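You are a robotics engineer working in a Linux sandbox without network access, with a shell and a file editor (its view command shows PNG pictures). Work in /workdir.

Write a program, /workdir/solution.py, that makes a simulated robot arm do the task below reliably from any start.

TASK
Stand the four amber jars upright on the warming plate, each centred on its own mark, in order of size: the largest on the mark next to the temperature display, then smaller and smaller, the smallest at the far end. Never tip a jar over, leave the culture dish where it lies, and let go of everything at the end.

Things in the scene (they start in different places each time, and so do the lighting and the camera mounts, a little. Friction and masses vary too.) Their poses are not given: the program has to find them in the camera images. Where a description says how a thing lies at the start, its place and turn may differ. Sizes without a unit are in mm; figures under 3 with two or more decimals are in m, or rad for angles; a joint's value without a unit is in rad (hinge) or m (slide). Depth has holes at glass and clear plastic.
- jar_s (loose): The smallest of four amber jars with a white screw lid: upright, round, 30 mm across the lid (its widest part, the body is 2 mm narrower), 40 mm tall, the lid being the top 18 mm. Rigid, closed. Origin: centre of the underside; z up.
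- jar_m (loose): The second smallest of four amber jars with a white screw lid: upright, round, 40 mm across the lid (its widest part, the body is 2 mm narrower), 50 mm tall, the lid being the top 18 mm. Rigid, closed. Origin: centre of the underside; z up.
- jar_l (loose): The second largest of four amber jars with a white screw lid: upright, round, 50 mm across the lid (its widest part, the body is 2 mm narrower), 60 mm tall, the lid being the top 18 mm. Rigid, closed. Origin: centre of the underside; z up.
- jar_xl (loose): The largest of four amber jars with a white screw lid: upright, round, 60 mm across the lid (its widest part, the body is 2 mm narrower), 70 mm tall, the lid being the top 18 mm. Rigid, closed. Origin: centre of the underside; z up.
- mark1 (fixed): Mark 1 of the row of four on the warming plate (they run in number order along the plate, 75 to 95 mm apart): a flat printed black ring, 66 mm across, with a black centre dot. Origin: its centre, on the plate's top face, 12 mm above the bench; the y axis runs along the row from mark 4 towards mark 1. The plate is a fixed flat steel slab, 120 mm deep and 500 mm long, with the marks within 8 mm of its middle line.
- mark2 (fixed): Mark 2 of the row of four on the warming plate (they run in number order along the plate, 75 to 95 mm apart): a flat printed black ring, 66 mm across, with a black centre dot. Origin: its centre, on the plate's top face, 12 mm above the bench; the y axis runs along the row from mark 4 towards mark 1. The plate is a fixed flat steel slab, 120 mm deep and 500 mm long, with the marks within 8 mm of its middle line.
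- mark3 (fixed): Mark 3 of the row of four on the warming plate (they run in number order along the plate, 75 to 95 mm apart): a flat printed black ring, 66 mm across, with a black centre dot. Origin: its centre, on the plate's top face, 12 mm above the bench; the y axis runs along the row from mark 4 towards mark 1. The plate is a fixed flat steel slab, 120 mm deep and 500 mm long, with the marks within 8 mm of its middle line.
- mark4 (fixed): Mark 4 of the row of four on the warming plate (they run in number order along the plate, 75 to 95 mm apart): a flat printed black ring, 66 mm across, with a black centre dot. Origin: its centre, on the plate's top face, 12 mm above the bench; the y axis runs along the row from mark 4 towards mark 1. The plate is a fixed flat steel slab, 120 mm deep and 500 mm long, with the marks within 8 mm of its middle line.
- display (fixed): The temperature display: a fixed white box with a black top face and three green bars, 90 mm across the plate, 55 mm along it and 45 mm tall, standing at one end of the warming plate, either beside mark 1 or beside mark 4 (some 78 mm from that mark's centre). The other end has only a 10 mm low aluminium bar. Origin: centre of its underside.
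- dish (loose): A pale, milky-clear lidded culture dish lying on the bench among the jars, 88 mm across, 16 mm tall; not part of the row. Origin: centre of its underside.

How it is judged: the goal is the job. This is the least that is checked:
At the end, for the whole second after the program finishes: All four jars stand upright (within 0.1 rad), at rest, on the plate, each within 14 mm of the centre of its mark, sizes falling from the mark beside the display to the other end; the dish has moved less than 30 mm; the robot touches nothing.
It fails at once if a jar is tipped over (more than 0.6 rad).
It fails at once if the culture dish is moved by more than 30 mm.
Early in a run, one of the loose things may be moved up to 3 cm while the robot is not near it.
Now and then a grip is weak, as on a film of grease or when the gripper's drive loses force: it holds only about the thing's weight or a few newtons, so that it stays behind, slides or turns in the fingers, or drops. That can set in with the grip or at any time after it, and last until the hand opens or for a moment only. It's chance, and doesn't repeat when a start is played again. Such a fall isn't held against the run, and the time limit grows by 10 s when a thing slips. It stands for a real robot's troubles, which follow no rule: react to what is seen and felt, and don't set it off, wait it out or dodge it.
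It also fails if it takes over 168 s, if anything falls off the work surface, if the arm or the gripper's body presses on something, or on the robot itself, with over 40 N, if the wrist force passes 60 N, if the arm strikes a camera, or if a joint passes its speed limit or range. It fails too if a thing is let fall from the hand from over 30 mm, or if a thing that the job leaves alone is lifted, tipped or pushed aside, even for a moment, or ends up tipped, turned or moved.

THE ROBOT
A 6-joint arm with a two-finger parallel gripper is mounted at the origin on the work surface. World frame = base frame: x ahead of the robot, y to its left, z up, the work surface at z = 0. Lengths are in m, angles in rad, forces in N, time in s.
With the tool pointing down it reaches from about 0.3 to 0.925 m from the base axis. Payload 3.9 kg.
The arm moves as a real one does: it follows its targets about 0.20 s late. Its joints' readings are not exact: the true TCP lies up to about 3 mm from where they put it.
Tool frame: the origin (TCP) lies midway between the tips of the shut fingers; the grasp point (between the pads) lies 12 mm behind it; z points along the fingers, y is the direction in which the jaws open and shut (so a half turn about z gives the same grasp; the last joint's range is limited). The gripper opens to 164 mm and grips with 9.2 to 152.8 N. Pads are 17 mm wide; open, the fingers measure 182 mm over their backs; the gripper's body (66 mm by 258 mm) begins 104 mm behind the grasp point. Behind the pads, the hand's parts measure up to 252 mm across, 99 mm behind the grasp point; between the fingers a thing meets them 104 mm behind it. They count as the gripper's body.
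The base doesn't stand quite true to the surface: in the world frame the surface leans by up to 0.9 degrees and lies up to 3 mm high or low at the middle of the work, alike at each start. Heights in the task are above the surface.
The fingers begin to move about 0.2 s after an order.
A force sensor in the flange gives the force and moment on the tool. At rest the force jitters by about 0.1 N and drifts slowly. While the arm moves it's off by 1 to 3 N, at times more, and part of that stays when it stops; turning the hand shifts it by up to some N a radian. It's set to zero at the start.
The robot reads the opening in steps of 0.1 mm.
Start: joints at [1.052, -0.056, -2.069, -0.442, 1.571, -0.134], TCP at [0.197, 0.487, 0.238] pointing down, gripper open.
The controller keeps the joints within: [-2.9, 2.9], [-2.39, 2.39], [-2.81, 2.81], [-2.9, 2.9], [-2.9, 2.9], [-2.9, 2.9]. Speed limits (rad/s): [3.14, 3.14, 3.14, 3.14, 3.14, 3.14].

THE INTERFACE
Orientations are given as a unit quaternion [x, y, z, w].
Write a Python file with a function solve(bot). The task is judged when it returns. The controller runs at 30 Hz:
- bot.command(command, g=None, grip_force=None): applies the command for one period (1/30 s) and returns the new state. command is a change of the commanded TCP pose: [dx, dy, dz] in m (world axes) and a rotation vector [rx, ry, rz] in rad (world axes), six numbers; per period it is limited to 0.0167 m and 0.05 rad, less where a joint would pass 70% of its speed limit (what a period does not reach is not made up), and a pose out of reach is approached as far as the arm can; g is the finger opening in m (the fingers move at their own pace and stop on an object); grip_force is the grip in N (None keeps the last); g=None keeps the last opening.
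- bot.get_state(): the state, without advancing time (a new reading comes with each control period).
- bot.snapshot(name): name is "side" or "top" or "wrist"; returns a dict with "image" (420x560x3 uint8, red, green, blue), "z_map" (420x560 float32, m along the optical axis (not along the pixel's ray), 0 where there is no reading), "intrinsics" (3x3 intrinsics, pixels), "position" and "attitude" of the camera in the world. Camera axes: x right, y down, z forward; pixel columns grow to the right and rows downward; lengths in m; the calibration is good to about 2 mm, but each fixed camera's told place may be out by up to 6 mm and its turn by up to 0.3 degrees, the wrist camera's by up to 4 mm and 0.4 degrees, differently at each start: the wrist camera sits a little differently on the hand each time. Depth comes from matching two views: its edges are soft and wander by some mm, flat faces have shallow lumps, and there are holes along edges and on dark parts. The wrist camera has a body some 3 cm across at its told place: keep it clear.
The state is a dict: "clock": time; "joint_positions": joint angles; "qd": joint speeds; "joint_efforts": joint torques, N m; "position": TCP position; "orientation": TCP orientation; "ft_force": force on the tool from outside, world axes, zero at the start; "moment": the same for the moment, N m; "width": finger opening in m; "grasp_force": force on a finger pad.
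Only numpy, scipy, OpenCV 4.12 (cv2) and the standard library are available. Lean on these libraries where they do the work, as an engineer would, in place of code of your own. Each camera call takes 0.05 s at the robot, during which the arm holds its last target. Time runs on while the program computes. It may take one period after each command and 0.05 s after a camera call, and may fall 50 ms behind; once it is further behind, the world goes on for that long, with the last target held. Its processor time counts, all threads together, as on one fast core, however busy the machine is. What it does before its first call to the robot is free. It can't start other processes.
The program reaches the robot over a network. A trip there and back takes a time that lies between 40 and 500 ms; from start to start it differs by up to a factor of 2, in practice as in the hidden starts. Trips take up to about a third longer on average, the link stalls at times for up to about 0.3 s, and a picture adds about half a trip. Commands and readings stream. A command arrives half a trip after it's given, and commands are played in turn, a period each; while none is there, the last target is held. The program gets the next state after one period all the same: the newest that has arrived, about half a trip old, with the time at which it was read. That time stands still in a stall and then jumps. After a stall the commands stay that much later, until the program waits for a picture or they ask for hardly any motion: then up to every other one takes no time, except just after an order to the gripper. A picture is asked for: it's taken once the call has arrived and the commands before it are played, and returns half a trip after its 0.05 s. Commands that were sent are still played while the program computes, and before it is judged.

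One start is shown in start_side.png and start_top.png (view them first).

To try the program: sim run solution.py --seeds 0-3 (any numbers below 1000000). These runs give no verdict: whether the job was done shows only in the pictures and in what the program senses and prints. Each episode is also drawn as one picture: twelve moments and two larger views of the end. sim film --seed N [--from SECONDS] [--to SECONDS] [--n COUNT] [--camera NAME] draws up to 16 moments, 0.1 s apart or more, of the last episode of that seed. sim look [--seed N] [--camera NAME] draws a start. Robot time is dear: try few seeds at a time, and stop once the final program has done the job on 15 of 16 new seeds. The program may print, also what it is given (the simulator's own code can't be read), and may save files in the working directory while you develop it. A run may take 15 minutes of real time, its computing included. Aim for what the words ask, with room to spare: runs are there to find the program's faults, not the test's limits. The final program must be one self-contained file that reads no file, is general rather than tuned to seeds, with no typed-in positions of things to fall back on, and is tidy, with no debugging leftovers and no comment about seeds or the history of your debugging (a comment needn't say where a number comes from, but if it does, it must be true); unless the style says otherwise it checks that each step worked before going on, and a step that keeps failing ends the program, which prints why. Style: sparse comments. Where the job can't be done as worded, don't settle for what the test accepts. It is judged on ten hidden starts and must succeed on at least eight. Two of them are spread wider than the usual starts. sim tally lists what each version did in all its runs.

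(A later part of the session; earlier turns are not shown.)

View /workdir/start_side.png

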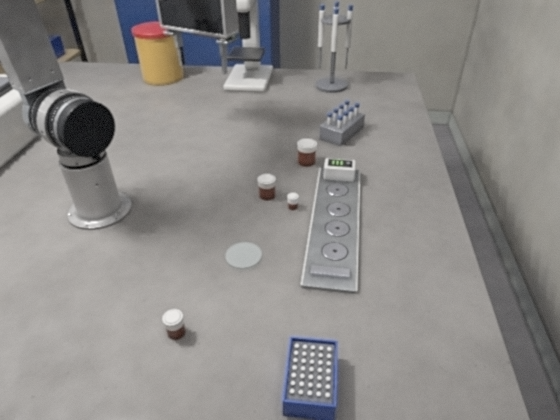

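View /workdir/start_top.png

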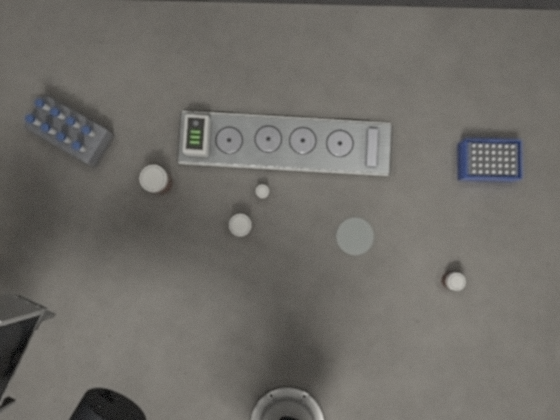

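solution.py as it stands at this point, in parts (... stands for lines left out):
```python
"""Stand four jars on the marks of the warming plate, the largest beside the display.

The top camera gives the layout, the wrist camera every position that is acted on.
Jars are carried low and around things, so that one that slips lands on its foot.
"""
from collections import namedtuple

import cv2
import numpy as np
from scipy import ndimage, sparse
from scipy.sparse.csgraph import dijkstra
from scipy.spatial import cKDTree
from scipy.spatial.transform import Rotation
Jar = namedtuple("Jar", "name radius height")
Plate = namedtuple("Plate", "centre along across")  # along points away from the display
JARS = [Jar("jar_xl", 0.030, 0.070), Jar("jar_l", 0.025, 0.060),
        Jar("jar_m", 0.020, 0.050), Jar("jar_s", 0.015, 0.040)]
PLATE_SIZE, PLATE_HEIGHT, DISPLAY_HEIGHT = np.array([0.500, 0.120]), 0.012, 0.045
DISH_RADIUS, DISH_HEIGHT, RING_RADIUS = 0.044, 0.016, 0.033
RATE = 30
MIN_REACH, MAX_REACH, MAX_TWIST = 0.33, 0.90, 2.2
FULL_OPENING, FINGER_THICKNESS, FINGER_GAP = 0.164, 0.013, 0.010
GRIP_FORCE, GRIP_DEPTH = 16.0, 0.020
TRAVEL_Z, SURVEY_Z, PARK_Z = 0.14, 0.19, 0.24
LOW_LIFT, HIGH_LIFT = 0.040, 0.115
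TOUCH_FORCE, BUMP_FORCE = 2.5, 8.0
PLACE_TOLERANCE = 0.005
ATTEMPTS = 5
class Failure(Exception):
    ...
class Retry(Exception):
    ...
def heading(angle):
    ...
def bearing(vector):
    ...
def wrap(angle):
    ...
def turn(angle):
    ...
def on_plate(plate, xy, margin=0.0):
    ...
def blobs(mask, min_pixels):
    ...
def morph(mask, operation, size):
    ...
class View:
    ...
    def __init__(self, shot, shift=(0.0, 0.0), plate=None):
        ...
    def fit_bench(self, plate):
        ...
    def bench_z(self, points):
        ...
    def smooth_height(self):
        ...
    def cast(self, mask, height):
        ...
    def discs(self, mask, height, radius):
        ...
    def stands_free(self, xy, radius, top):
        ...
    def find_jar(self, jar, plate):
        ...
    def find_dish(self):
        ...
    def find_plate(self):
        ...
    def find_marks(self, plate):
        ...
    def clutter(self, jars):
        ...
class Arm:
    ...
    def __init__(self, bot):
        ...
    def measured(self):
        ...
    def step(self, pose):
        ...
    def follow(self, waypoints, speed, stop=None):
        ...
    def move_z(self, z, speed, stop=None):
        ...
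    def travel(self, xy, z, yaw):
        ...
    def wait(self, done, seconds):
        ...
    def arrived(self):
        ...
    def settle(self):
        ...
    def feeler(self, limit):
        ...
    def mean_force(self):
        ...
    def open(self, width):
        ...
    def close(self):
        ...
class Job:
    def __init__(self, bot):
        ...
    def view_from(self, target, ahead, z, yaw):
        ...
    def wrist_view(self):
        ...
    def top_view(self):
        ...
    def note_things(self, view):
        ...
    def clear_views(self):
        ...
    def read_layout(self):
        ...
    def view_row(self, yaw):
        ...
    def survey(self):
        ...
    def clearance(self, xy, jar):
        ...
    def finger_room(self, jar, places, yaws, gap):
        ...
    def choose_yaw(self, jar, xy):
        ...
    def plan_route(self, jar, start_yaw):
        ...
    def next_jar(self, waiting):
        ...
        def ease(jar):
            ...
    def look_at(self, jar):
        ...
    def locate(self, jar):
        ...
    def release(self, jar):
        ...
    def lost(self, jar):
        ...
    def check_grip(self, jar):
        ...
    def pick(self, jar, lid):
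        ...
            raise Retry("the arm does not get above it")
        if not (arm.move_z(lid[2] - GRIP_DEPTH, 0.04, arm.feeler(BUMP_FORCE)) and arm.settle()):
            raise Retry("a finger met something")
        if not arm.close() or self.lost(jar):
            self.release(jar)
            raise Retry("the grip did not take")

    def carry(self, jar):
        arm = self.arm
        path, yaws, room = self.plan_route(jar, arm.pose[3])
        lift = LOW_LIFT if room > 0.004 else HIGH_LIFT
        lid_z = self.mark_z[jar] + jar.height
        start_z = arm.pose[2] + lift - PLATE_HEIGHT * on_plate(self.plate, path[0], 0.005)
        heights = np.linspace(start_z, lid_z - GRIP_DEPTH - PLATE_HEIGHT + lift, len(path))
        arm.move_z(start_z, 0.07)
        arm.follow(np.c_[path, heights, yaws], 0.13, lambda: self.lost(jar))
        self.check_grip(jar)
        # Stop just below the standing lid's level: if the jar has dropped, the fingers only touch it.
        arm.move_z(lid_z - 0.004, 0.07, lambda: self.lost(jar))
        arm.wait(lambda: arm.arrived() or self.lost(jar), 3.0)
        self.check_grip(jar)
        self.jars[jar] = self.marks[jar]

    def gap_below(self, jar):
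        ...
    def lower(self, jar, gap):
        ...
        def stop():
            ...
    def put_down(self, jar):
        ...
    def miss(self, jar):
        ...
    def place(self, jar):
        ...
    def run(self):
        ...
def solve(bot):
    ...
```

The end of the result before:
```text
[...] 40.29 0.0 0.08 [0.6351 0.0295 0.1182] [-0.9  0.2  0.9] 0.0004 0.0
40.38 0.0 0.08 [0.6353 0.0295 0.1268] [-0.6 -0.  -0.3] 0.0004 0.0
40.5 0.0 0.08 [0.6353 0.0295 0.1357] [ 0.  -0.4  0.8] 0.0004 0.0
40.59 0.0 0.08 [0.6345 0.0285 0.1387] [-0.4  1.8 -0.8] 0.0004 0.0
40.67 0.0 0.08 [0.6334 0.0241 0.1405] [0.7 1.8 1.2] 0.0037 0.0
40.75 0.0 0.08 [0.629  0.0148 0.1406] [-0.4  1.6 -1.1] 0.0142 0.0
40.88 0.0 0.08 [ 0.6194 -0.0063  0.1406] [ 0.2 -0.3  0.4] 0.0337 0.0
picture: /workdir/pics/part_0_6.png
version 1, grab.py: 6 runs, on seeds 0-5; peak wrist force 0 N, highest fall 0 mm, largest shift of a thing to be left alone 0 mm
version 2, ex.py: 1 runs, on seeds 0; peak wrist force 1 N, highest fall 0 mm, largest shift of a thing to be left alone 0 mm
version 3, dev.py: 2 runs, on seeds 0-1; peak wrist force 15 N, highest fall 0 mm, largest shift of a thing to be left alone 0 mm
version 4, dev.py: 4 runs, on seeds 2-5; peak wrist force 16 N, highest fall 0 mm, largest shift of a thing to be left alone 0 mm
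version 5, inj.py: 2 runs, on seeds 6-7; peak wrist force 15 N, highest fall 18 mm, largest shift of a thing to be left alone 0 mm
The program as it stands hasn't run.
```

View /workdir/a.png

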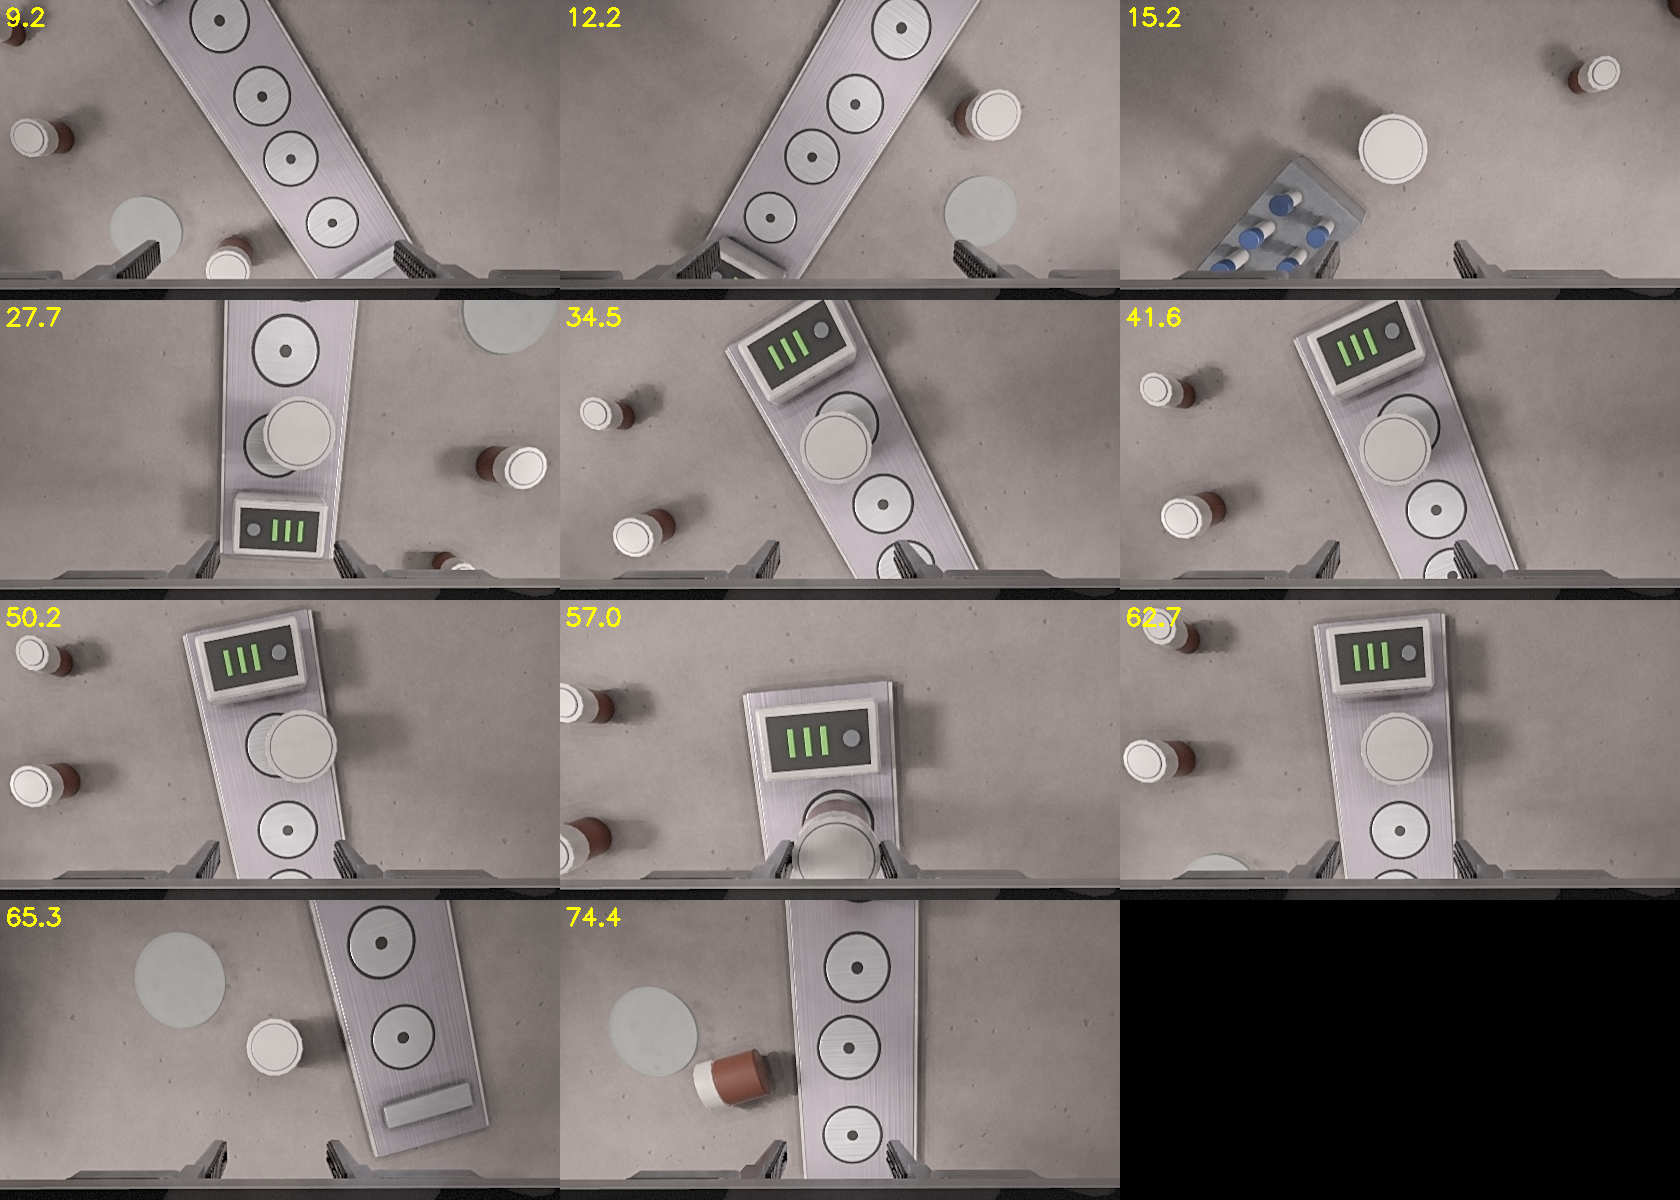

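```bash
cd /workdir; python3 - <<'E'
s=open('solution.py').read()
def rep(a,b):
    global s
    assert s.count(a)==1,a
    s=s.replace(a,b)
def between(a,b,new):
    global s
    i=s.index(a);j=s.index(b,i);s=s[:i]+new+s[j:]
between("        arm.move_z(start_z, 0.07)","        self.jars[jar] = self.marks[jar]",'''        self.move_held(jar, [*arm.pose[:2], start_z, arm.pose[3]], 0.07)
        arm.follow(np.c_[path, heights, yaws], 0.13, lambda: self.lost(jar))
        self.check_grip(jar)
        # Stop just below the standing lid's level: if the jar has dropped, the fingers only touch it.
        self.move_held(jar, [*path[-1], lid_z - 0.004, yaws[-1]], 0.07)
''')
rep("    def carry(self, jar):",'''    def move_held(self, jar, pose, speed):
        arm = self.arm
        arm.follow(pose, speed, lambda: self.lost(jar))
        arrived = arm.wait(lambda: arm.arrived() or self.lost(jar), 3.0)
        self.check_grip(jar)
        if not arrived:
            raise Failure(f"the arm is held up while carrying {jar.name}")

    def carry(self, jar):''')
rep("Jars are carried low and around things, so that one that slips lands on its foot.","Jars are carried low and around things, so that one that slips is likely to land upright.")
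rep("The top camera gives the layout, the wrist camera every position that is acted on.","The top camera gives the layout, the wrist camera the exact places of jars and marks.")
open('solution.py','w').write(s)
E
sed -n '175,500p' solution.py
```

```text
        """Centres of the rings in view, starting from the display's end."""
        pixel, half = 0.001, 38
        u, v = np.meshgrid(np.arange(-250, 251) * pixel, np.arange(-70, 71) * pixel)
        xy = plate.centre + u[..., None] * plate.along + v[..., None] * plate.across
        world = np.dstack([xy, self.bench_z(xy) + PLATE_HEIGHT])
        seen = (world - self.origin) @ self.axes @ self.intrinsics.T
        lookup = (seen[..., :2] / seen[..., 2:]).astype(np.float32)
        grey = cv2.cvtColor(self.image, cv2.COLOR_RGB2GRAY).astype(np.float32)
        flat = cv2.remap(np.log(grey + 10), lookup, None, cv2.INTER_LINEAR,
                         borderMode=cv2.BORDER_REPLICATE)
        lines = cv2.morphologyEx(flat, cv2.MORPH_BLACKHAT, np.ones((15, 15), np.uint8))
        r = np.hypot(*(np.indices((2 * half + 1,) * 2) - half)) * pixel
        pattern = (np.abs(r - RING_RADIUS + 0.001) < 0.0015) | (r < 0.005)
        pattern = cv2.GaussianBlur(pattern.astype(np.float32), (0, 0), 1.2)
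        score = np.pad(cv2.matchTemplate(lines, pattern, cv2.TM_CCOEFF_NORMED), half)
        peaks = np.argwhere((score == ndimage.maximum_filter(score, 61)) & (score > 0.5))
        return [xy[row, col] for row, col in sorted(peaks, key=lambda peak: peak[1])]

    def clutter(self, jars):
        """Points of everything that stands up from the bench, except the robot and the jars."""
        keep = np.zeros_like(self.valid)
        for blob in blobs(self.smooth_height() > PLATE_HEIGHT + 0.007, 60):
            if self.height[blob].max() < 0.15:
                keep |= blob & self.valid
        for jar, xy in jars.items():
            outlines = [self.points[keep, :2], self.cast(keep, jar.height)]
            keep[keep.copy()] = np.linalg.norm(outlines - xy, axis=-1).min(axis=0) > jar.radius + 0.015
        return self.points[keep, :2]


class Arm:
    """Moves the downward-pointing hand; a pose is (x, y, z, yaw)."""

    def __init__(self, bot):
        self.bot, self.state = bot, bot.get_state()
        self.opening = FULL_OPENING
        self.pose = self.measured()

    def measured(self):
        position = self.state["position"]
        yaw = bearing(Rotation.from_quat(self.state["orientation"]).apply([1, 0, 0]))
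        return np.r_[position, bearing(position) + wrap(yaw - bearing(position))]

    def step(self, pose):
        change = pose - self.pose
        self.state = self.bot.command([*change[:3], 0.0, 0.0, change[3]], self.opening, GRIP_FORCE)
        self.pose = np.array(pose)

    def follow(self, waypoints, speed, stop=None):
        """Run through the waypoints with eased ends; False if stop() cut the move short."""
        path = np.vstack([self.pose, waypoints])
        change = np.diff(path, axis=0)
        twist = change[:, 3] - np.diff(np.arctan2(path[:, 1], path[:, 0]))
        spans = np.max([np.linalg.norm(change[:, :3], axis=1) / speed,
                        np.abs(change[:, 3]) / 1.3, np.abs(twist) / 1.6], axis=0)
        times = np.r_[0.0, np.cumsum(spans + 1e-6)]
        ramp = np.ones(10)
        pace = np.convolve(np.ones(int(times[-1] * RATE) + 1), ramp)
        for time in np.cumsum(pace) / pace.sum() * times[-1]:
            self.step(np.array([np.interp(time, times, axis) for axis in path.T]))
            if stop and stop():
                return False
        return True

    def move_z(self, z, speed, stop=None):
        return self.follow([*self.pose[:2], z, self.pose[3]], speed, stop)

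    def travel(self, xy, z, yaw):
        """Swing round the base, above everything on the bench."""
        if self.pose[2] < TRAVEL_Z - 0.01:
            self.move_z(TRAVEL_Z, 0.18)
        start = [np.linalg.norm(self.pose[:2]), bearing(self.pose), *self.pose[2:]]
        sweep = np.linspace(start, [np.linalg.norm(xy), bearing(xy), z, yaw], 20)[1:]
        self.follow([[*reach * heading(angle), *rest] for reach, angle, *rest in sweep], 0.35)

    def wait(self, done, seconds):
        for _ in range(int(seconds * RATE)):
            self.step(self.pose)
            if done():
                return True
        return False

    def arrived(self):
        near = (np.abs(self.measured() - self.pose) < [0.002, 0.002, 0.002, 0.01]).all()
        return near and np.abs(self.state["qd"]).max() < 0.02

    def settle(self):
        if self.wait(self.arrived, 3.0):
            return True
        self.pose = self.measured()
        return False

    def feeler(self, limit):
        """A test for an upward push of more than the limit, counted from now."""
        rest = self.mean_force()
        return lambda: self.state["ft_force"][2] - rest[2] > limit

    def mean_force(self):
        readings = []
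        for _ in range(5):
            self.step(self.pose)
            readings.append(self.state["ft_force"])
        return np.mean(readings, axis=0)

    def open(self, width):
        self.opening = width
        if not self.wait(lambda: abs(self.state["width"] - width) < 0.002, 4.0):
            raise Failure("the fingers do not open")

    def close(self):
        self.opening = 0.0
        return self.wait(lambda: self.state["grasp_force"] > 0.7 * GRIP_FORCE, 2.5)


class Job:
    def __init__(self, bot):
        self.bot, self.arm = bot, Arm(bot)
        self.top_shift, self.wrist_shift = np.zeros(2), np.zeros(2)
        self.plate = self.dish = self.clutter = None
        self.marks, self.mark_z, self.jars = {}, {}, {}

    def view_from(self, target, ahead, z, yaw):
        """A wrist view with the target this far ahead of the fingers."""
        xy = target - ahead * heading(yaw)
        self.arm.travel(np.clip(np.linalg.norm(xy), MIN_REACH, MAX_REACH) * heading(bearing(xy)), z, yaw)
        return self.wrist_view()

    def wrist_view(self):
        self.arm.settle()
        shift = turn(self.arm.pose[3]) @ self.wrist_shift
        return View(self.bot.snapshot("wrist"), shift, self.plate)

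    def top_view(self):
        return View(self.bot.snapshot("top"), self.top_shift, self.plate)

    def note_things(self, view):
        """Update the places of the loose things; returns the lids seen."""
        lids = {jar: view.find_jar(jar, self.plate) for jar in JARS}
        lids = {jar: lid for jar, lid in lids.items() if lid is not None}
        self.jars.update({jar: lid[:2] for jar, lid in lids.items()})
        dish = view.find_dish()
        if dish is not None:
            self.dish = dish
        return lids

    def clear_views(self):
        """Top views with the arm out of the way on one side, then on the other."""
        for angle in (1.2, -1.2):
            self.arm.travel(0.45 * heading(angle), PARK_Z, angle)
            self.arm.settle()
            yield self.top_view()

    def read_layout(self):
        """Find everything from above; returns the marks as the top camera sees them."""
        view, more_views, marks = self.top_view(), self.clear_views(), []
        while view is not None:
            self.plate = self.plate or view.find_plate()
            if self.plate is not None:
                self.note_things(view)
                marks = marks if len(marks) == len(JARS) else view.find_marks(self.plate)
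                if len(marks) == len(self.jars) == len(JARS):
                    self.clutter = view.clutter(self.jars)
                    return np.array(marks)
            view = next(more_views, None)
        raise Failure("the plate was not found" if self.plate is None else
                      f"only {len(marks)} marks and {len(self.jars)} jars were found")

    def view_row(self, yaw):
        return self.view_from(np.mean(list(self.marks.values()), axis=0), 0.085, SURVEY_Z, yaw)

    def survey(self):
        """Seeing the marks with the hand turned different ways gives both them and the camera's offset."""
        rough = self.read_layout()
        self.marks = dict(zip(JARS, rough))
        count, design, seen = len(JARS), [], []
        for angle in (1.0, -1.0, 0.0, 0.5):
            view = self.view_row(bearing(self.plate.across) + angle)
            for xy in view.find_marks(self.plate):
                misses = np.linalg.norm(rough - xy, axis=1)
                if misses.min() < 0.03:
                    pick = np.kron(np.eye(count)[misses.argmin()], np.eye(2))
                    design.append(np.hstack([pick, -turn(self.arm.pose[3])]))
                    seen.append(xy)
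                    self.mark_z[JARS[misses.argmin()]] = view.bench_z(xy) + PLATE_HEIGHT
            if len(seen) >= count + 2 and np.linalg.matrix_rank(np.vstack(design)) == 2 * count + 2:
                break
        else:
            raise Failure("the wrist camera does not find the marks")
        fit = np.linalg.lstsq(np.vstack(design), np.hstack(seen), rcond=None)[0].reshape(-1, 2)
        self.marks, self.wrist_shift = dict(zip(JARS, fit)), fit[-1]
        self.top_shift = shift = (fit[:-1] - rough).mean(axis=0)
        self.plate = self.plate._replace(centre=self.plate.centre + shift)
        self.clutter = cKDTree(self.clutter + shift)
        self.jars = {jar: xy + shift for jar, xy in self.jars.items()}
        self.dish = None if self.dish is None else self.dish + shift

    def clearance(self, xy, jar):
        """Distance from the points to the nearest thing other than this jar."""
        discs = [(place, other.radius) for other, place in self.jars.items() if other != jar]
        if self.dish is not None:
            discs.append((self.dish, DISH_RADIUS))
        gaps = [np.linalg.norm(xy - place, axis=-1) - radius for place, radius in discs]
        return np.min([self.clutter.query(xy, distance_upper_bound=0.1)[0], *gaps], axis=0)

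    def finger_room(self, jar, places, yaws, gap):
        """Room beside the fingers at each pose, when they stand this far off the lid."""
        inner = jar.radius + gap
        corners = np.array([(x, side * y) for x in (-0.01, 0.0, 0.01) for side in (-1, 1)
                            for y in (inner, inner + FINGER_THICKNESS)])
        outline = np.array([corners @ turn(yaw).T for yaw in yaws]) + places[..., None, :]
        return self.clearance(outline, jar).min(axis=1)

    def choose_yaw(self, jar, xy):
        """The hand's turn that leaves the open fingers most room, and that room."""
        twists = np.linspace(-MAX_TWIST, MAX_TWIST, 45)
        yaws = bearing(xy) + twists
        room = self.finger_room(jar, xy, yaws, FINGER_GAP)
        present = self.arm.pose[3] - bearing(self.arm.pose)
        best = np.argmax(np.minimum(room, 0.025) - 0.004 * np.abs(twists - present))
        return yaws[best], room[best]

    def plan_route(self, jar, start_yaw):
        """Places and yaws from the jar to its mark that keep away from things, and the least room."""
        cell, ends = 0.008, np.array([self.jars[jar], self.marks[jar]])
        corner = ends.min(axis=0) - 0.2
        shape = tuple(((ends.max(axis=0) + 0.2 - corner) / cell).astype(int))
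        xy = corner + np.indices(shape).reshape(2, -1).T * cell
        room = self.clearance(xy, jar) - jar.radius - FINGER_THICKNESS
        reach = np.linalg.norm(xy, axis=1)
        on_edge = on_plate(self.plate, xy, jar.radius) & ~on_plate(self.plate, xy, -0.01)
        cost = 1 + 10 * np.clip(1 - room / 0.04, 0, None) ** 2 + 3 * on_edge
        cost += 1000 * (room < 0.003) + 1e4 * ((reach < MIN_REACH) | (reach > MAX_REACH))
        index = np.arange(len(xy)).reshape(shape)
        inner = index[1:-1, 1:-1].ravel()
        source = np.tile(inner, 4)
        target = source + np.repeat([1, shape[1] - 1, shape[1], shape[1] + 1], len(inner))
        weight = np.linalg.norm(xy[target] - xy[source], axis=1) * (cost[source] + cost[target])
        graph = sparse.csr_matrix((weight, (source, target)), shape=(len(xy),) * 2)
        start, goal = index[tuple(np.rint((ends - corner) / cell).astype(int).T)]
        towards = dijkstra(graph, directed=False, indices=goal, return_predecessors=True)[1]
        nodes = [start]
        while nodes[-1] != goal:
            nodes.append(towards[nodes[-1]])
        path = np.vstack([ends[0], xy[nodes[1:-1]], ends[1]])
        path = np.vstack([ends[0], ndimage.gaussian_filter1d(path, 1.5, axis=0, mode="nearest"), ends[1]])
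        yaws = np.linspace(start_yaw, self.choose_yaw(jar, ends[1])[0], len(path))
        room = np.minimum(self.clearance(path, jar) - jar.radius, self.finger_room(jar, path, yaws, 0.0))
        return path, yaws, room.min()

    def next_jar(self, waiting):
        """The largest jar with room around it and on its way, else the least hemmed in."""
        def ease(jar):
            yaw, room = self.choose_yaw(jar, self.jars[jar])
            return min(room, self.plan_route(jar, yaw)[2], 0.008)

        return max(waiting, key=ease)

    def look_at(self, jar):
        """Look down on the jar's last known place; returns its lid or None."""
        yaw = self.choose_yaw(jar, self.jars[jar])[0]
        return self.note_things(self.view_from(self.jars[jar], 0.07, TRAVEL_Z, yaw)).get(jar)

    def locate(self, jar):
        self.arm.opening = 2 * (jar.radius + FINGER_GAP)
        expected = self.jars[jar]
        lid = self.look_at(jar)
        if lid is None:
            if any(jar in self.note_things(view) for view in self.clear_views()):
                lid = self.look_at(jar)
        elif np.linalg.norm(lid[:2] - expected) > 0.04:
            lid = self.look_at(jar)
        if lid is None:
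            raise Failure(f"{jar.name} is nowhere to be seen standing")
        return lid

    def release(self, jar):
        self.arm.open(2 * (jar.radius + FINGER_GAP))
        self.arm.move_z(TRAVEL_Z, 0.15)

    def lost(self, jar):
        return abs(self.arm.state["width"] - 2 * jar.radius) > 0.005

    def check_grip(self, jar):
        if self.lost(jar):
            self.jars[jar] = self.arm.measured()[:2]
            self.arm.move_z(max(self.arm.pose[2], TRAVEL_Z), 0.15)
            raise Retry("it slipped out of the fingers")

    def pick(self, jar, lid):
        arm = self.arm
        yaw, room = self.choose_yaw(jar, lid[:2])
        if room < 0.001:
            raise Retry("there is no room for the fingers")
        arm.travel(lid[:2], TRAVEL_Z, yaw)
        arm.move_z(lid[2] + 0.015, 0.15)
        if not arm.settle():
            raise Retry("the arm does not get above it")
        if not (arm.move_z(lid[2] - GRIP_DEPTH, 0.04, arm.feeler(BUMP_FORCE)) and arm.settle()):
            raise Retry("a finger met something")
        if not arm.close() or self.lost(jar):
            self.release(jar)
            raise Retry("the grip did not take")

    def move_held(self, jar, pose, speed):
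        arm = self.arm
        arm.follow(pose, speed, lambda: self.lost(jar))
        arrived = arm.wait(lambda: arm.arrived() or self.lost(jar), 3.0)
        self.check_grip(jar)
        if not arrived:
            raise Failure(f"the arm is held up while carrying {jar.name}")

    def carry(self, jar):
        arm = self.arm
        path, yaws, room = self.plan_route(jar, arm.pose[3])
        lift = LOW_LIFT if room > 0.004 else HIGH_LIFT
        lid_z = self.mark_z[jar] + jar.height
        start_z = arm.pose[2] + lift - PLATE_HEIGHT * on_plate(self.plate, path[0], 0.005)
        heights = np.linspace(start_z, lid_z - GRIP_DEPTH - PLATE_HEIGHT + lift, len(path))
        self.move_held(jar, [*arm.pose[:2], start_z, arm.pose[3]], 0.07)
        arm.follow(np.c_[path, heights, yaws], 0.13, lambda: self.lost(jar))
        self.check_grip(jar)
        # Stop just below the standing lid's level: if the jar has dropped, the fingers only touch it.
        self.move_held(jar, [*path[-1], lid_z - 0.004, yaws[-1]], 0.07)
        self.jars[jar] = self.marks[jar]

    def gap_below(self, jar):
```

```bash
cd /workdir; python3 - <<'E'
s=open('solution.py').read()
a='''        arrived = arm.wait(lambda: arm.arrived() or self.lost(jar), 3.0)
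        self.check_grip(jar)
        if not arrived:
            raise Failure(f"the arm is held up while carrying {jar.name}")
'''
assert a in s
s=s.replace(a,'''        arm.wait(lambda: arm.arrived() or self.lost(jar), 3.0)
        self.check_grip(jar)
''')
a='''        if not (arm.move_z(lid[2] - GRIP_DEPTH, 0.04, arm.feeler(BUMP_FORCE)) and arm.settle()):
'''
assert a in s
s=s.replace(a,'''        bumped = arm.feeler(BUMP_FORCE)
        arm.move_z(lid[2] - GRIP_DEPTH, 0.04, bumped)
        if not arm.wait(lambda: bumped() or arm.arrived(), 3.0) or bumped():
''')
open('solution.py','w').write(s)
E
sim run solution.py --seeds 100-107
```

```text
seed 100: ran (80.13 s, 0.07 s of it while the program computed)
  peaks (forces smoothed over 0.04 s; joint_speed as a share of its limit): {'wrist_N': 11.47, 'joint_speed': 0.46}
  printed:
    Done; off centre by 1.1, 1.4, 2.1, 2.2 mm
seed 101: ran (78.89 s, 0.12 s of it while the program computed)
  peaks (forces smoothed over 0.04 s; joint_speed as a share of its limit): {'wrist_N': 12.68, 'joint_speed': 0.45}
  printed:
    Done; off centre by 1.3, 1.0, 2.7, 3.4 mm
seed 102: ran (82.63 s, 0.07 s of it while the program computed)
  peaks (forces smoothed over 0.04 s; joint_speed as a share of its limit): {'wrist_N': 12.96, 'joint_speed': 0.48}
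  printed:
    Done; off centre by 3.6, 2.1, 0.6, 2.4 mm
seed 103: ran (79.61 s, 0.09 s of it while the program computed)
  peaks (forces smoothed over 0.04 s; joint_speed as a share of its limit): {'wrist_N': 12.54, 'joint_speed': 0.5}
  printed:
    Done; off centre by 3.0, 1.9, 1.5, 1.8 mm
seed 104: ran (80.79 s, 0.06 s of it while the program computed)
  peaks (forces smoothed over 0.04 s; joint_speed as a share of its limit): {'wrist_N': 12.2, 'joint_speed': 0.47}
  printed:
    Done; off centre by 4.1, 2.2, 1.3, 1.6 mm
seed 105: ran (80.43 s)
  peaks (forces smoothed over 0.04 s; joint_speed as a share of its limit): {'wrist_N': 12.51, 'joint_speed': 0.45}
  printed:
    Done; off centre by 1.3, 0.9, 1.7, 3.3 mm
seed 106: ran (80.61 s)
  peaks (forces smoothed over 0.04 s; joint_speed as a share of its limit): {'wrist_N': 12.87, 'joint_speed': 0.45}
  printed:
    Done; off centre by 1.3, 1.5, 1.4, 2.1 mm
seed 107: ran (96.29 s, 0.05 s of it while the program computed)
  peaks (forces smoothed over 0.04 s; joint_speed as a share of its limit): {'wrist_N': 15.64, 'joint_speed': 0.49}
  printed:
    jar_s at 69 s: it slipped out of the fingers
    jar_s at 77 s: it slipped out of the fingers
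    Done; off centre by 3.5, 1.7, 2.0, 3.4 mm
seed 100 drawn, picture: /workdir/pics/film_23_100.png
seed 101 drawn, picture: /workdir/pics/film_23_101.png
seed 102 drawn, picture: /workdir/pics/film_23_102.png
seed 103 drawn, picture: /workdir/pics/film_23_103.png
seed 104 drawn, picture: /workdir/pics/film_23_104.png
seed 105 drawn, picture: /workdir/pics/film_23_105.png
seed 106 drawn, picture: /workdir/pics/film_23_106.png
seed 107 drawn, picture: /workdir/pics/film_23_107.png
8 run
```

```bash
cd /workdir; sim run solution.py --seeds 108-115; sim tally; python3 - <<'E'
import cv2,glob,numpy as np
for k,rng in enumerate((range(100,108),range(108,116))):
    ims=[]
    for s in rng:
        im=cv2.imread(glob.glob(f'pics/film_*_{s}.png')[-1])[675:]
        ims.append(cv2.putText(cv2.resize(im,(900,338)),str(s),(300,320),0,1,(0,255,255),2))
    cv2.imwrite(f'end{k}.png',np.vstack([np.hstack(ims[i:i+2]) for i in range(0,8,2)]))
E
```

View /workdir/end0.png

View /workdir/end1.png

```text
seed 108: ran (91.12 s, 0.06 s of it while the program computed)
  peaks (forces smoothed over 0.04 s; joint_speed as a share of its limit): {'wrist_N': 13.12, 'joint_speed': 0.45}
  printed:
    jar_s at 70 s: it slipped out of the fingers
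    Done; off centre by 1.5, 1.7, 1.5, 1.9 mm
seed 109: ran (80.99 s, 0.07 s of it while the program computed)
  peaks (forces smoothed over 0.04 s; joint_speed as a share of its limit): {'wrist_N': 15.2, 'joint_speed': 0.45}
  printed:
    Done; off centre by 1.3, 1.2, 1.5, 1.7 mm
seed 110: ran (85.73 s, 0.05 s of it while the program computed)
  peaks (forces smoothed over 0.04 s; joint_speed as a share of its limit): {'wrist_N': 12.79, 'joint_speed': 0.45}
  printed:
    jar_m at 48 s: it slipped out of the fingers
    Done; off centre by 1.0, 1.3, 1.7, 2.7 mm
seed 111: ran (79.58 s, 0.13 s of it while the program computed)
  peaks (forces smoothed over 0.04 s; joint_speed as a share of its limit): {'wrist_N': 18.58, 'joint_speed': 0.48}
  printed:
    Done; off centre by 3.7, 2.3, 1.6, 1.9 mm
seed 112: ran (83.79 s)
  peaks (forces smoothed over 0.04 s; joint_speed as a share of its limit): {'wrist_N': 14.73, 'joint_speed': 0.47}
  printed:
    Done; off centre by 4.1, 2.3, 0.7, 1.3 mm
seed 113: ran (88.19 s)
  peaks (forces smoothed over 0.04 s; joint_speed as a share of its limit): {'wrist_N': 14.14, 'joint_speed': 0.49}
  printed:
    jar_xl at 15 s: it slipped out of the fingers
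    Done; off centre by 3.3, 1.8, 1.2, 2.7 mm
seed 114: ran (81.08 s)
  peaks (forces smoothed over 0.04 s; joint_speed as a share of its limit): {'wrist_N': 14.97, 'joint_speed': 0.49}
  printed:
    Done; off centre by 3.0, 1.6, 1.5, 2.3 mm
seed 115: ran (80.21 s, 0.06 s of it while the program computed)
  peaks (forces smoothed over 0.04 s; joint_speed as a share of its limit): {'wrist_N': 13.76, 'joint_speed': 0.45}
  printed:
    Done; off centre by 1.9, 1.9, 1.1, 1.6 mm
seed 108 drawn, picture: /workdir/pics/film_31_108.png
seed 109 drawn, picture: /workdir/pics/film_31_109.png
seed 110 drawn, picture: /workdir/pics/film_31_110.png
seed 111 drawn, picture: /workdir/pics/film_31_111.png
seed 112 drawn, picture: /workdir/pics/film_31_112.png
seed 113 drawn, picture: /workdir/pics/film_31_113.png
seed 114 drawn, picture: /workdir/pics/film_31_114.png
seed 115 drawn, picture: /workdir/pics/film_31_115.png
8 run
version 1, grab.py: 6 runs, on seeds 0-5; peak wrist force 0 N, highest fall 0 mm, largest shift of a thing to be left alone 0 mm
version 2, ex.py: 1 runs, on seeds 0; peak wrist force 1 N, highest fall 0 mm, largest shift of a thing to be left alone 0 mm
version 3, dev.py: 2 runs, on seeds 0-1; peak wrist force 15 N, highest fall 0 mm, largest shift of a thing to be left alone 0 mm
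version 4, dev.py: 4 runs, on seeds 2-5; peak wrist force 16 N, highest fall 0 mm, largest shift of a thing to be left alone 0 mm
version 5, inj.py: 2 runs, on seeds 6-7; peak wrist force 15 N, highest fall 18 mm, largest shift of a thing to be left alone 0 mm
version 6, solution.py as it stands: 16 runs, on seeds 100-115; peak wrist force 19 N, highest fall 0 mm, largest shift of a thing to be left alone 0 mm
```

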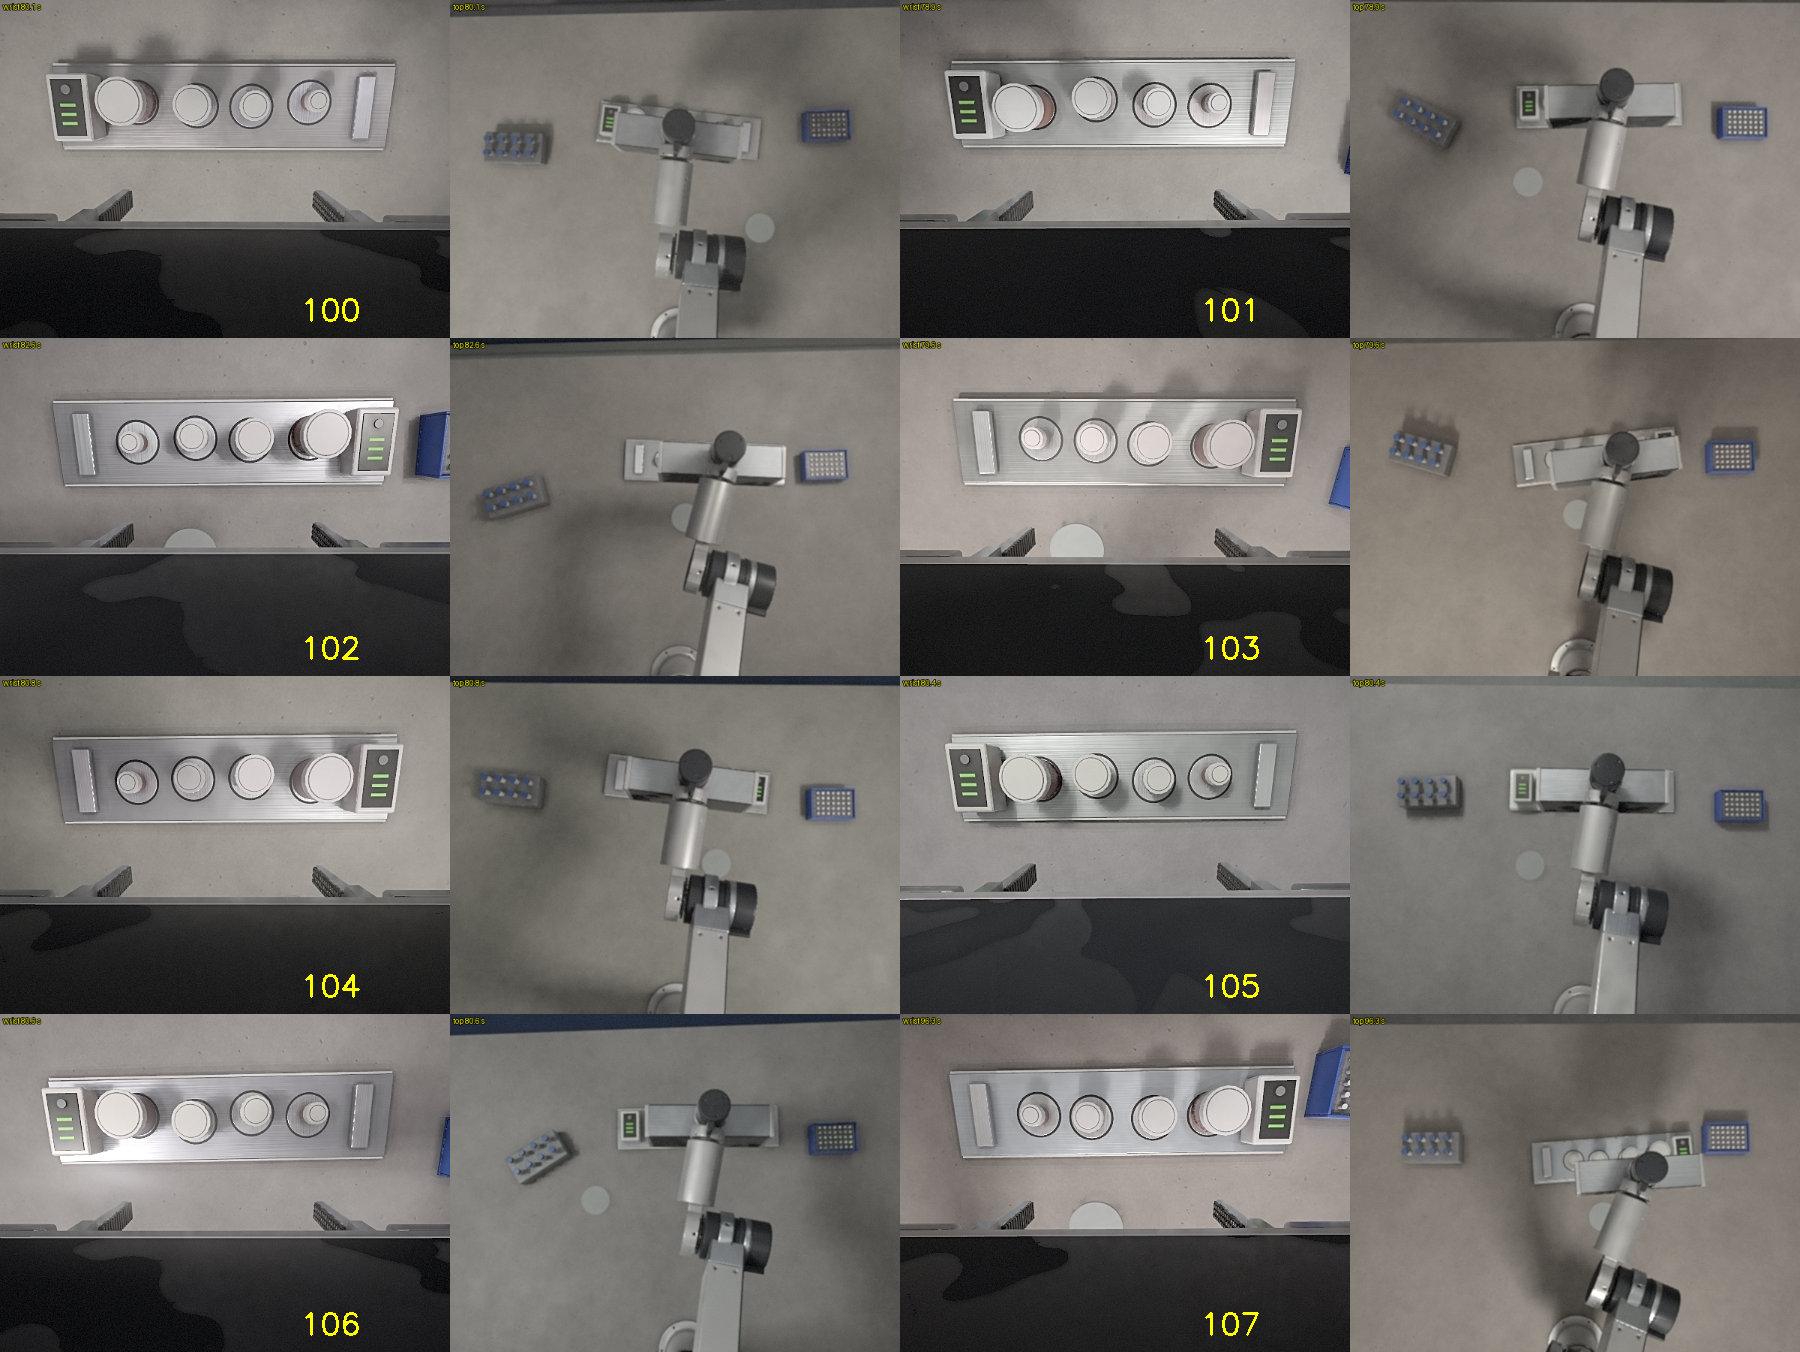

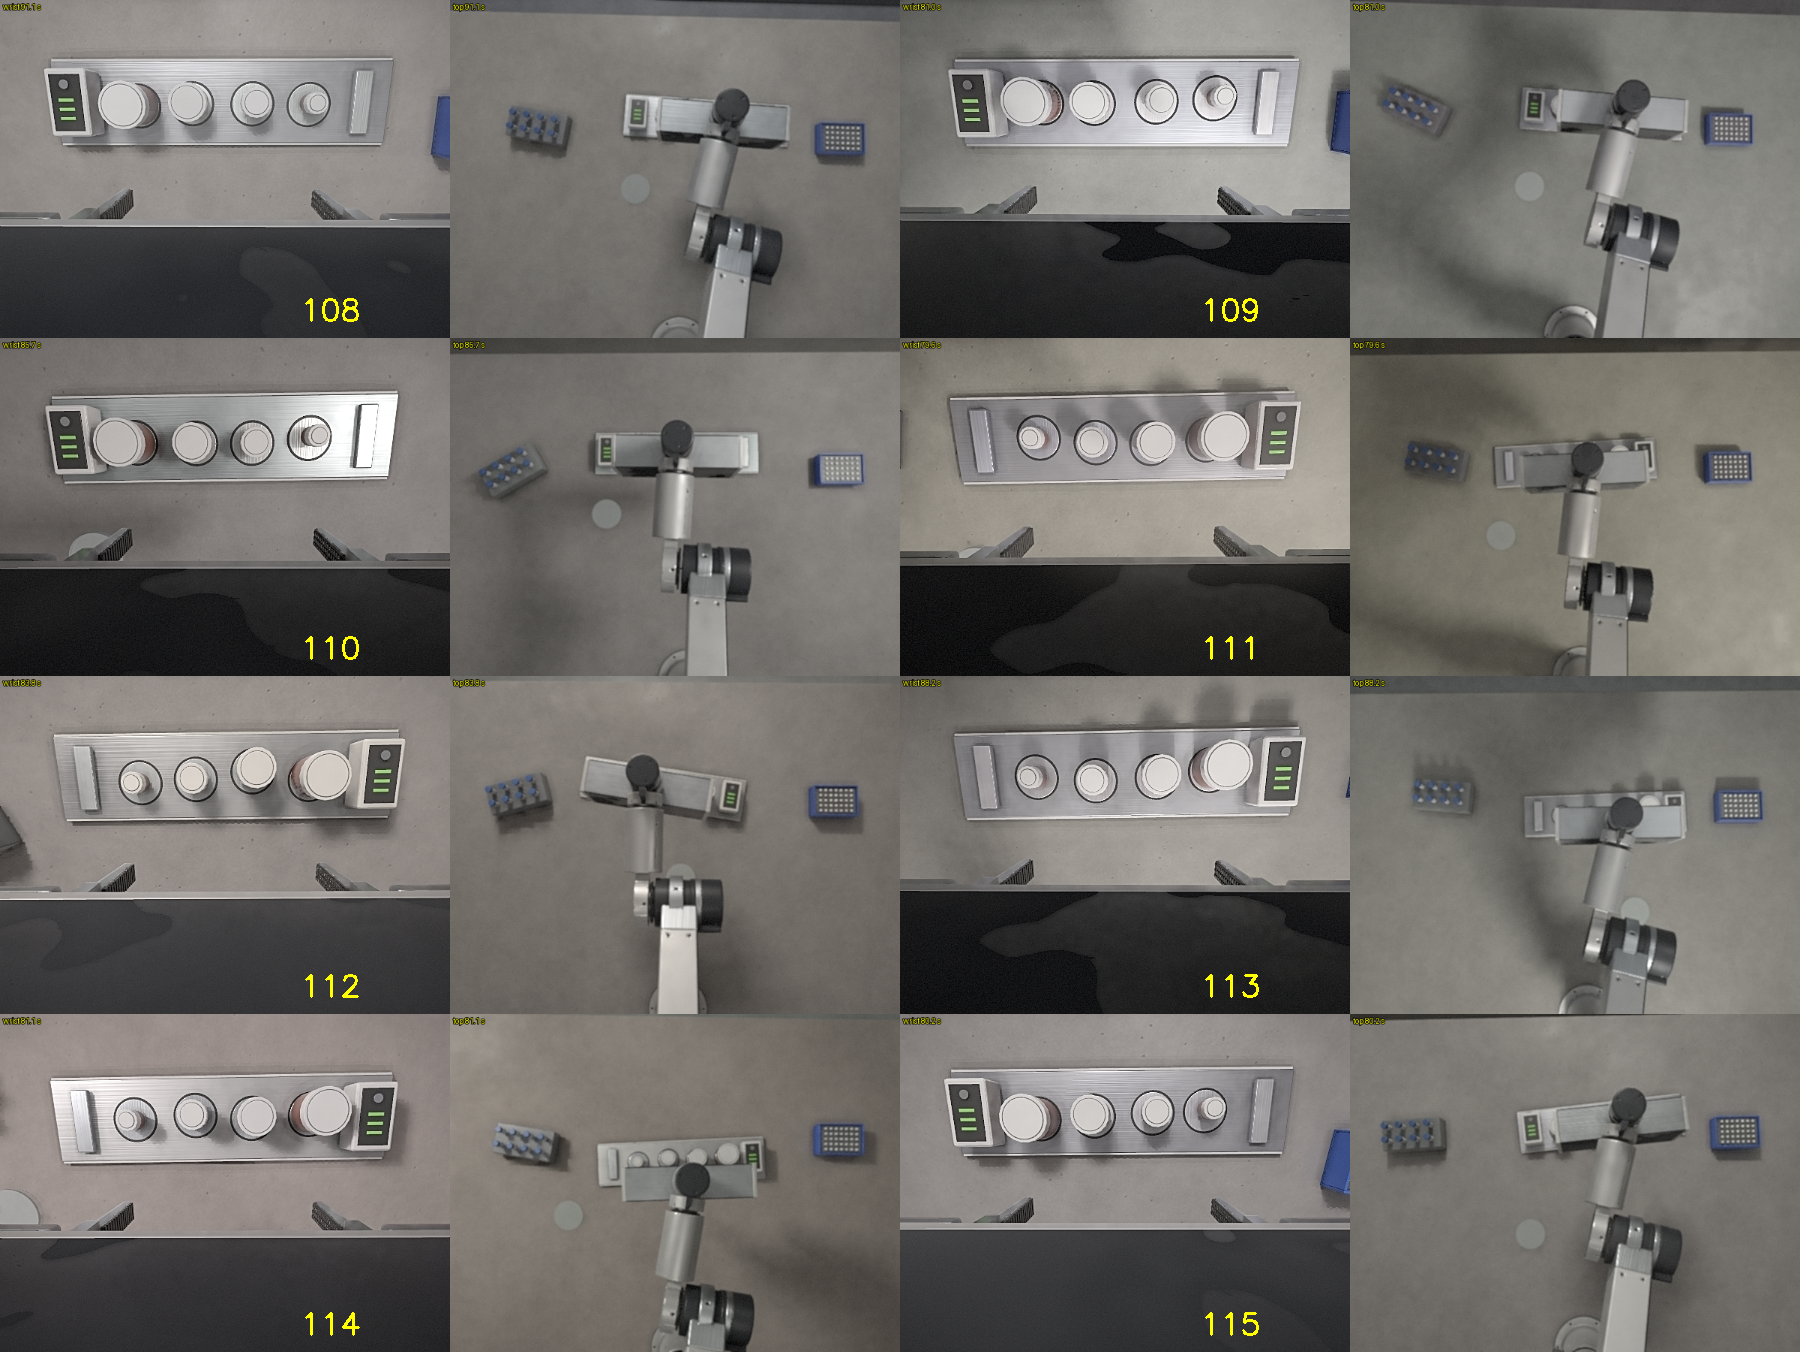

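```bash
cd /workdir; rm -rf data __pycache__ a.png b.png end?.png dev.py inj.py mkdev.py ex.py grab.py p0.py pl.py t1.py t2.py v.py v2.py; ls; sim tally | tail -1
```

```text
pics
solution.py
start_side.png
start_top.png
version 6, solution.py as it stands: 16 runs, on seeds 100-115; peak wrist force 19 N, highest fall 0 mm, largest shift of a thing to be left alone 0 mm
```

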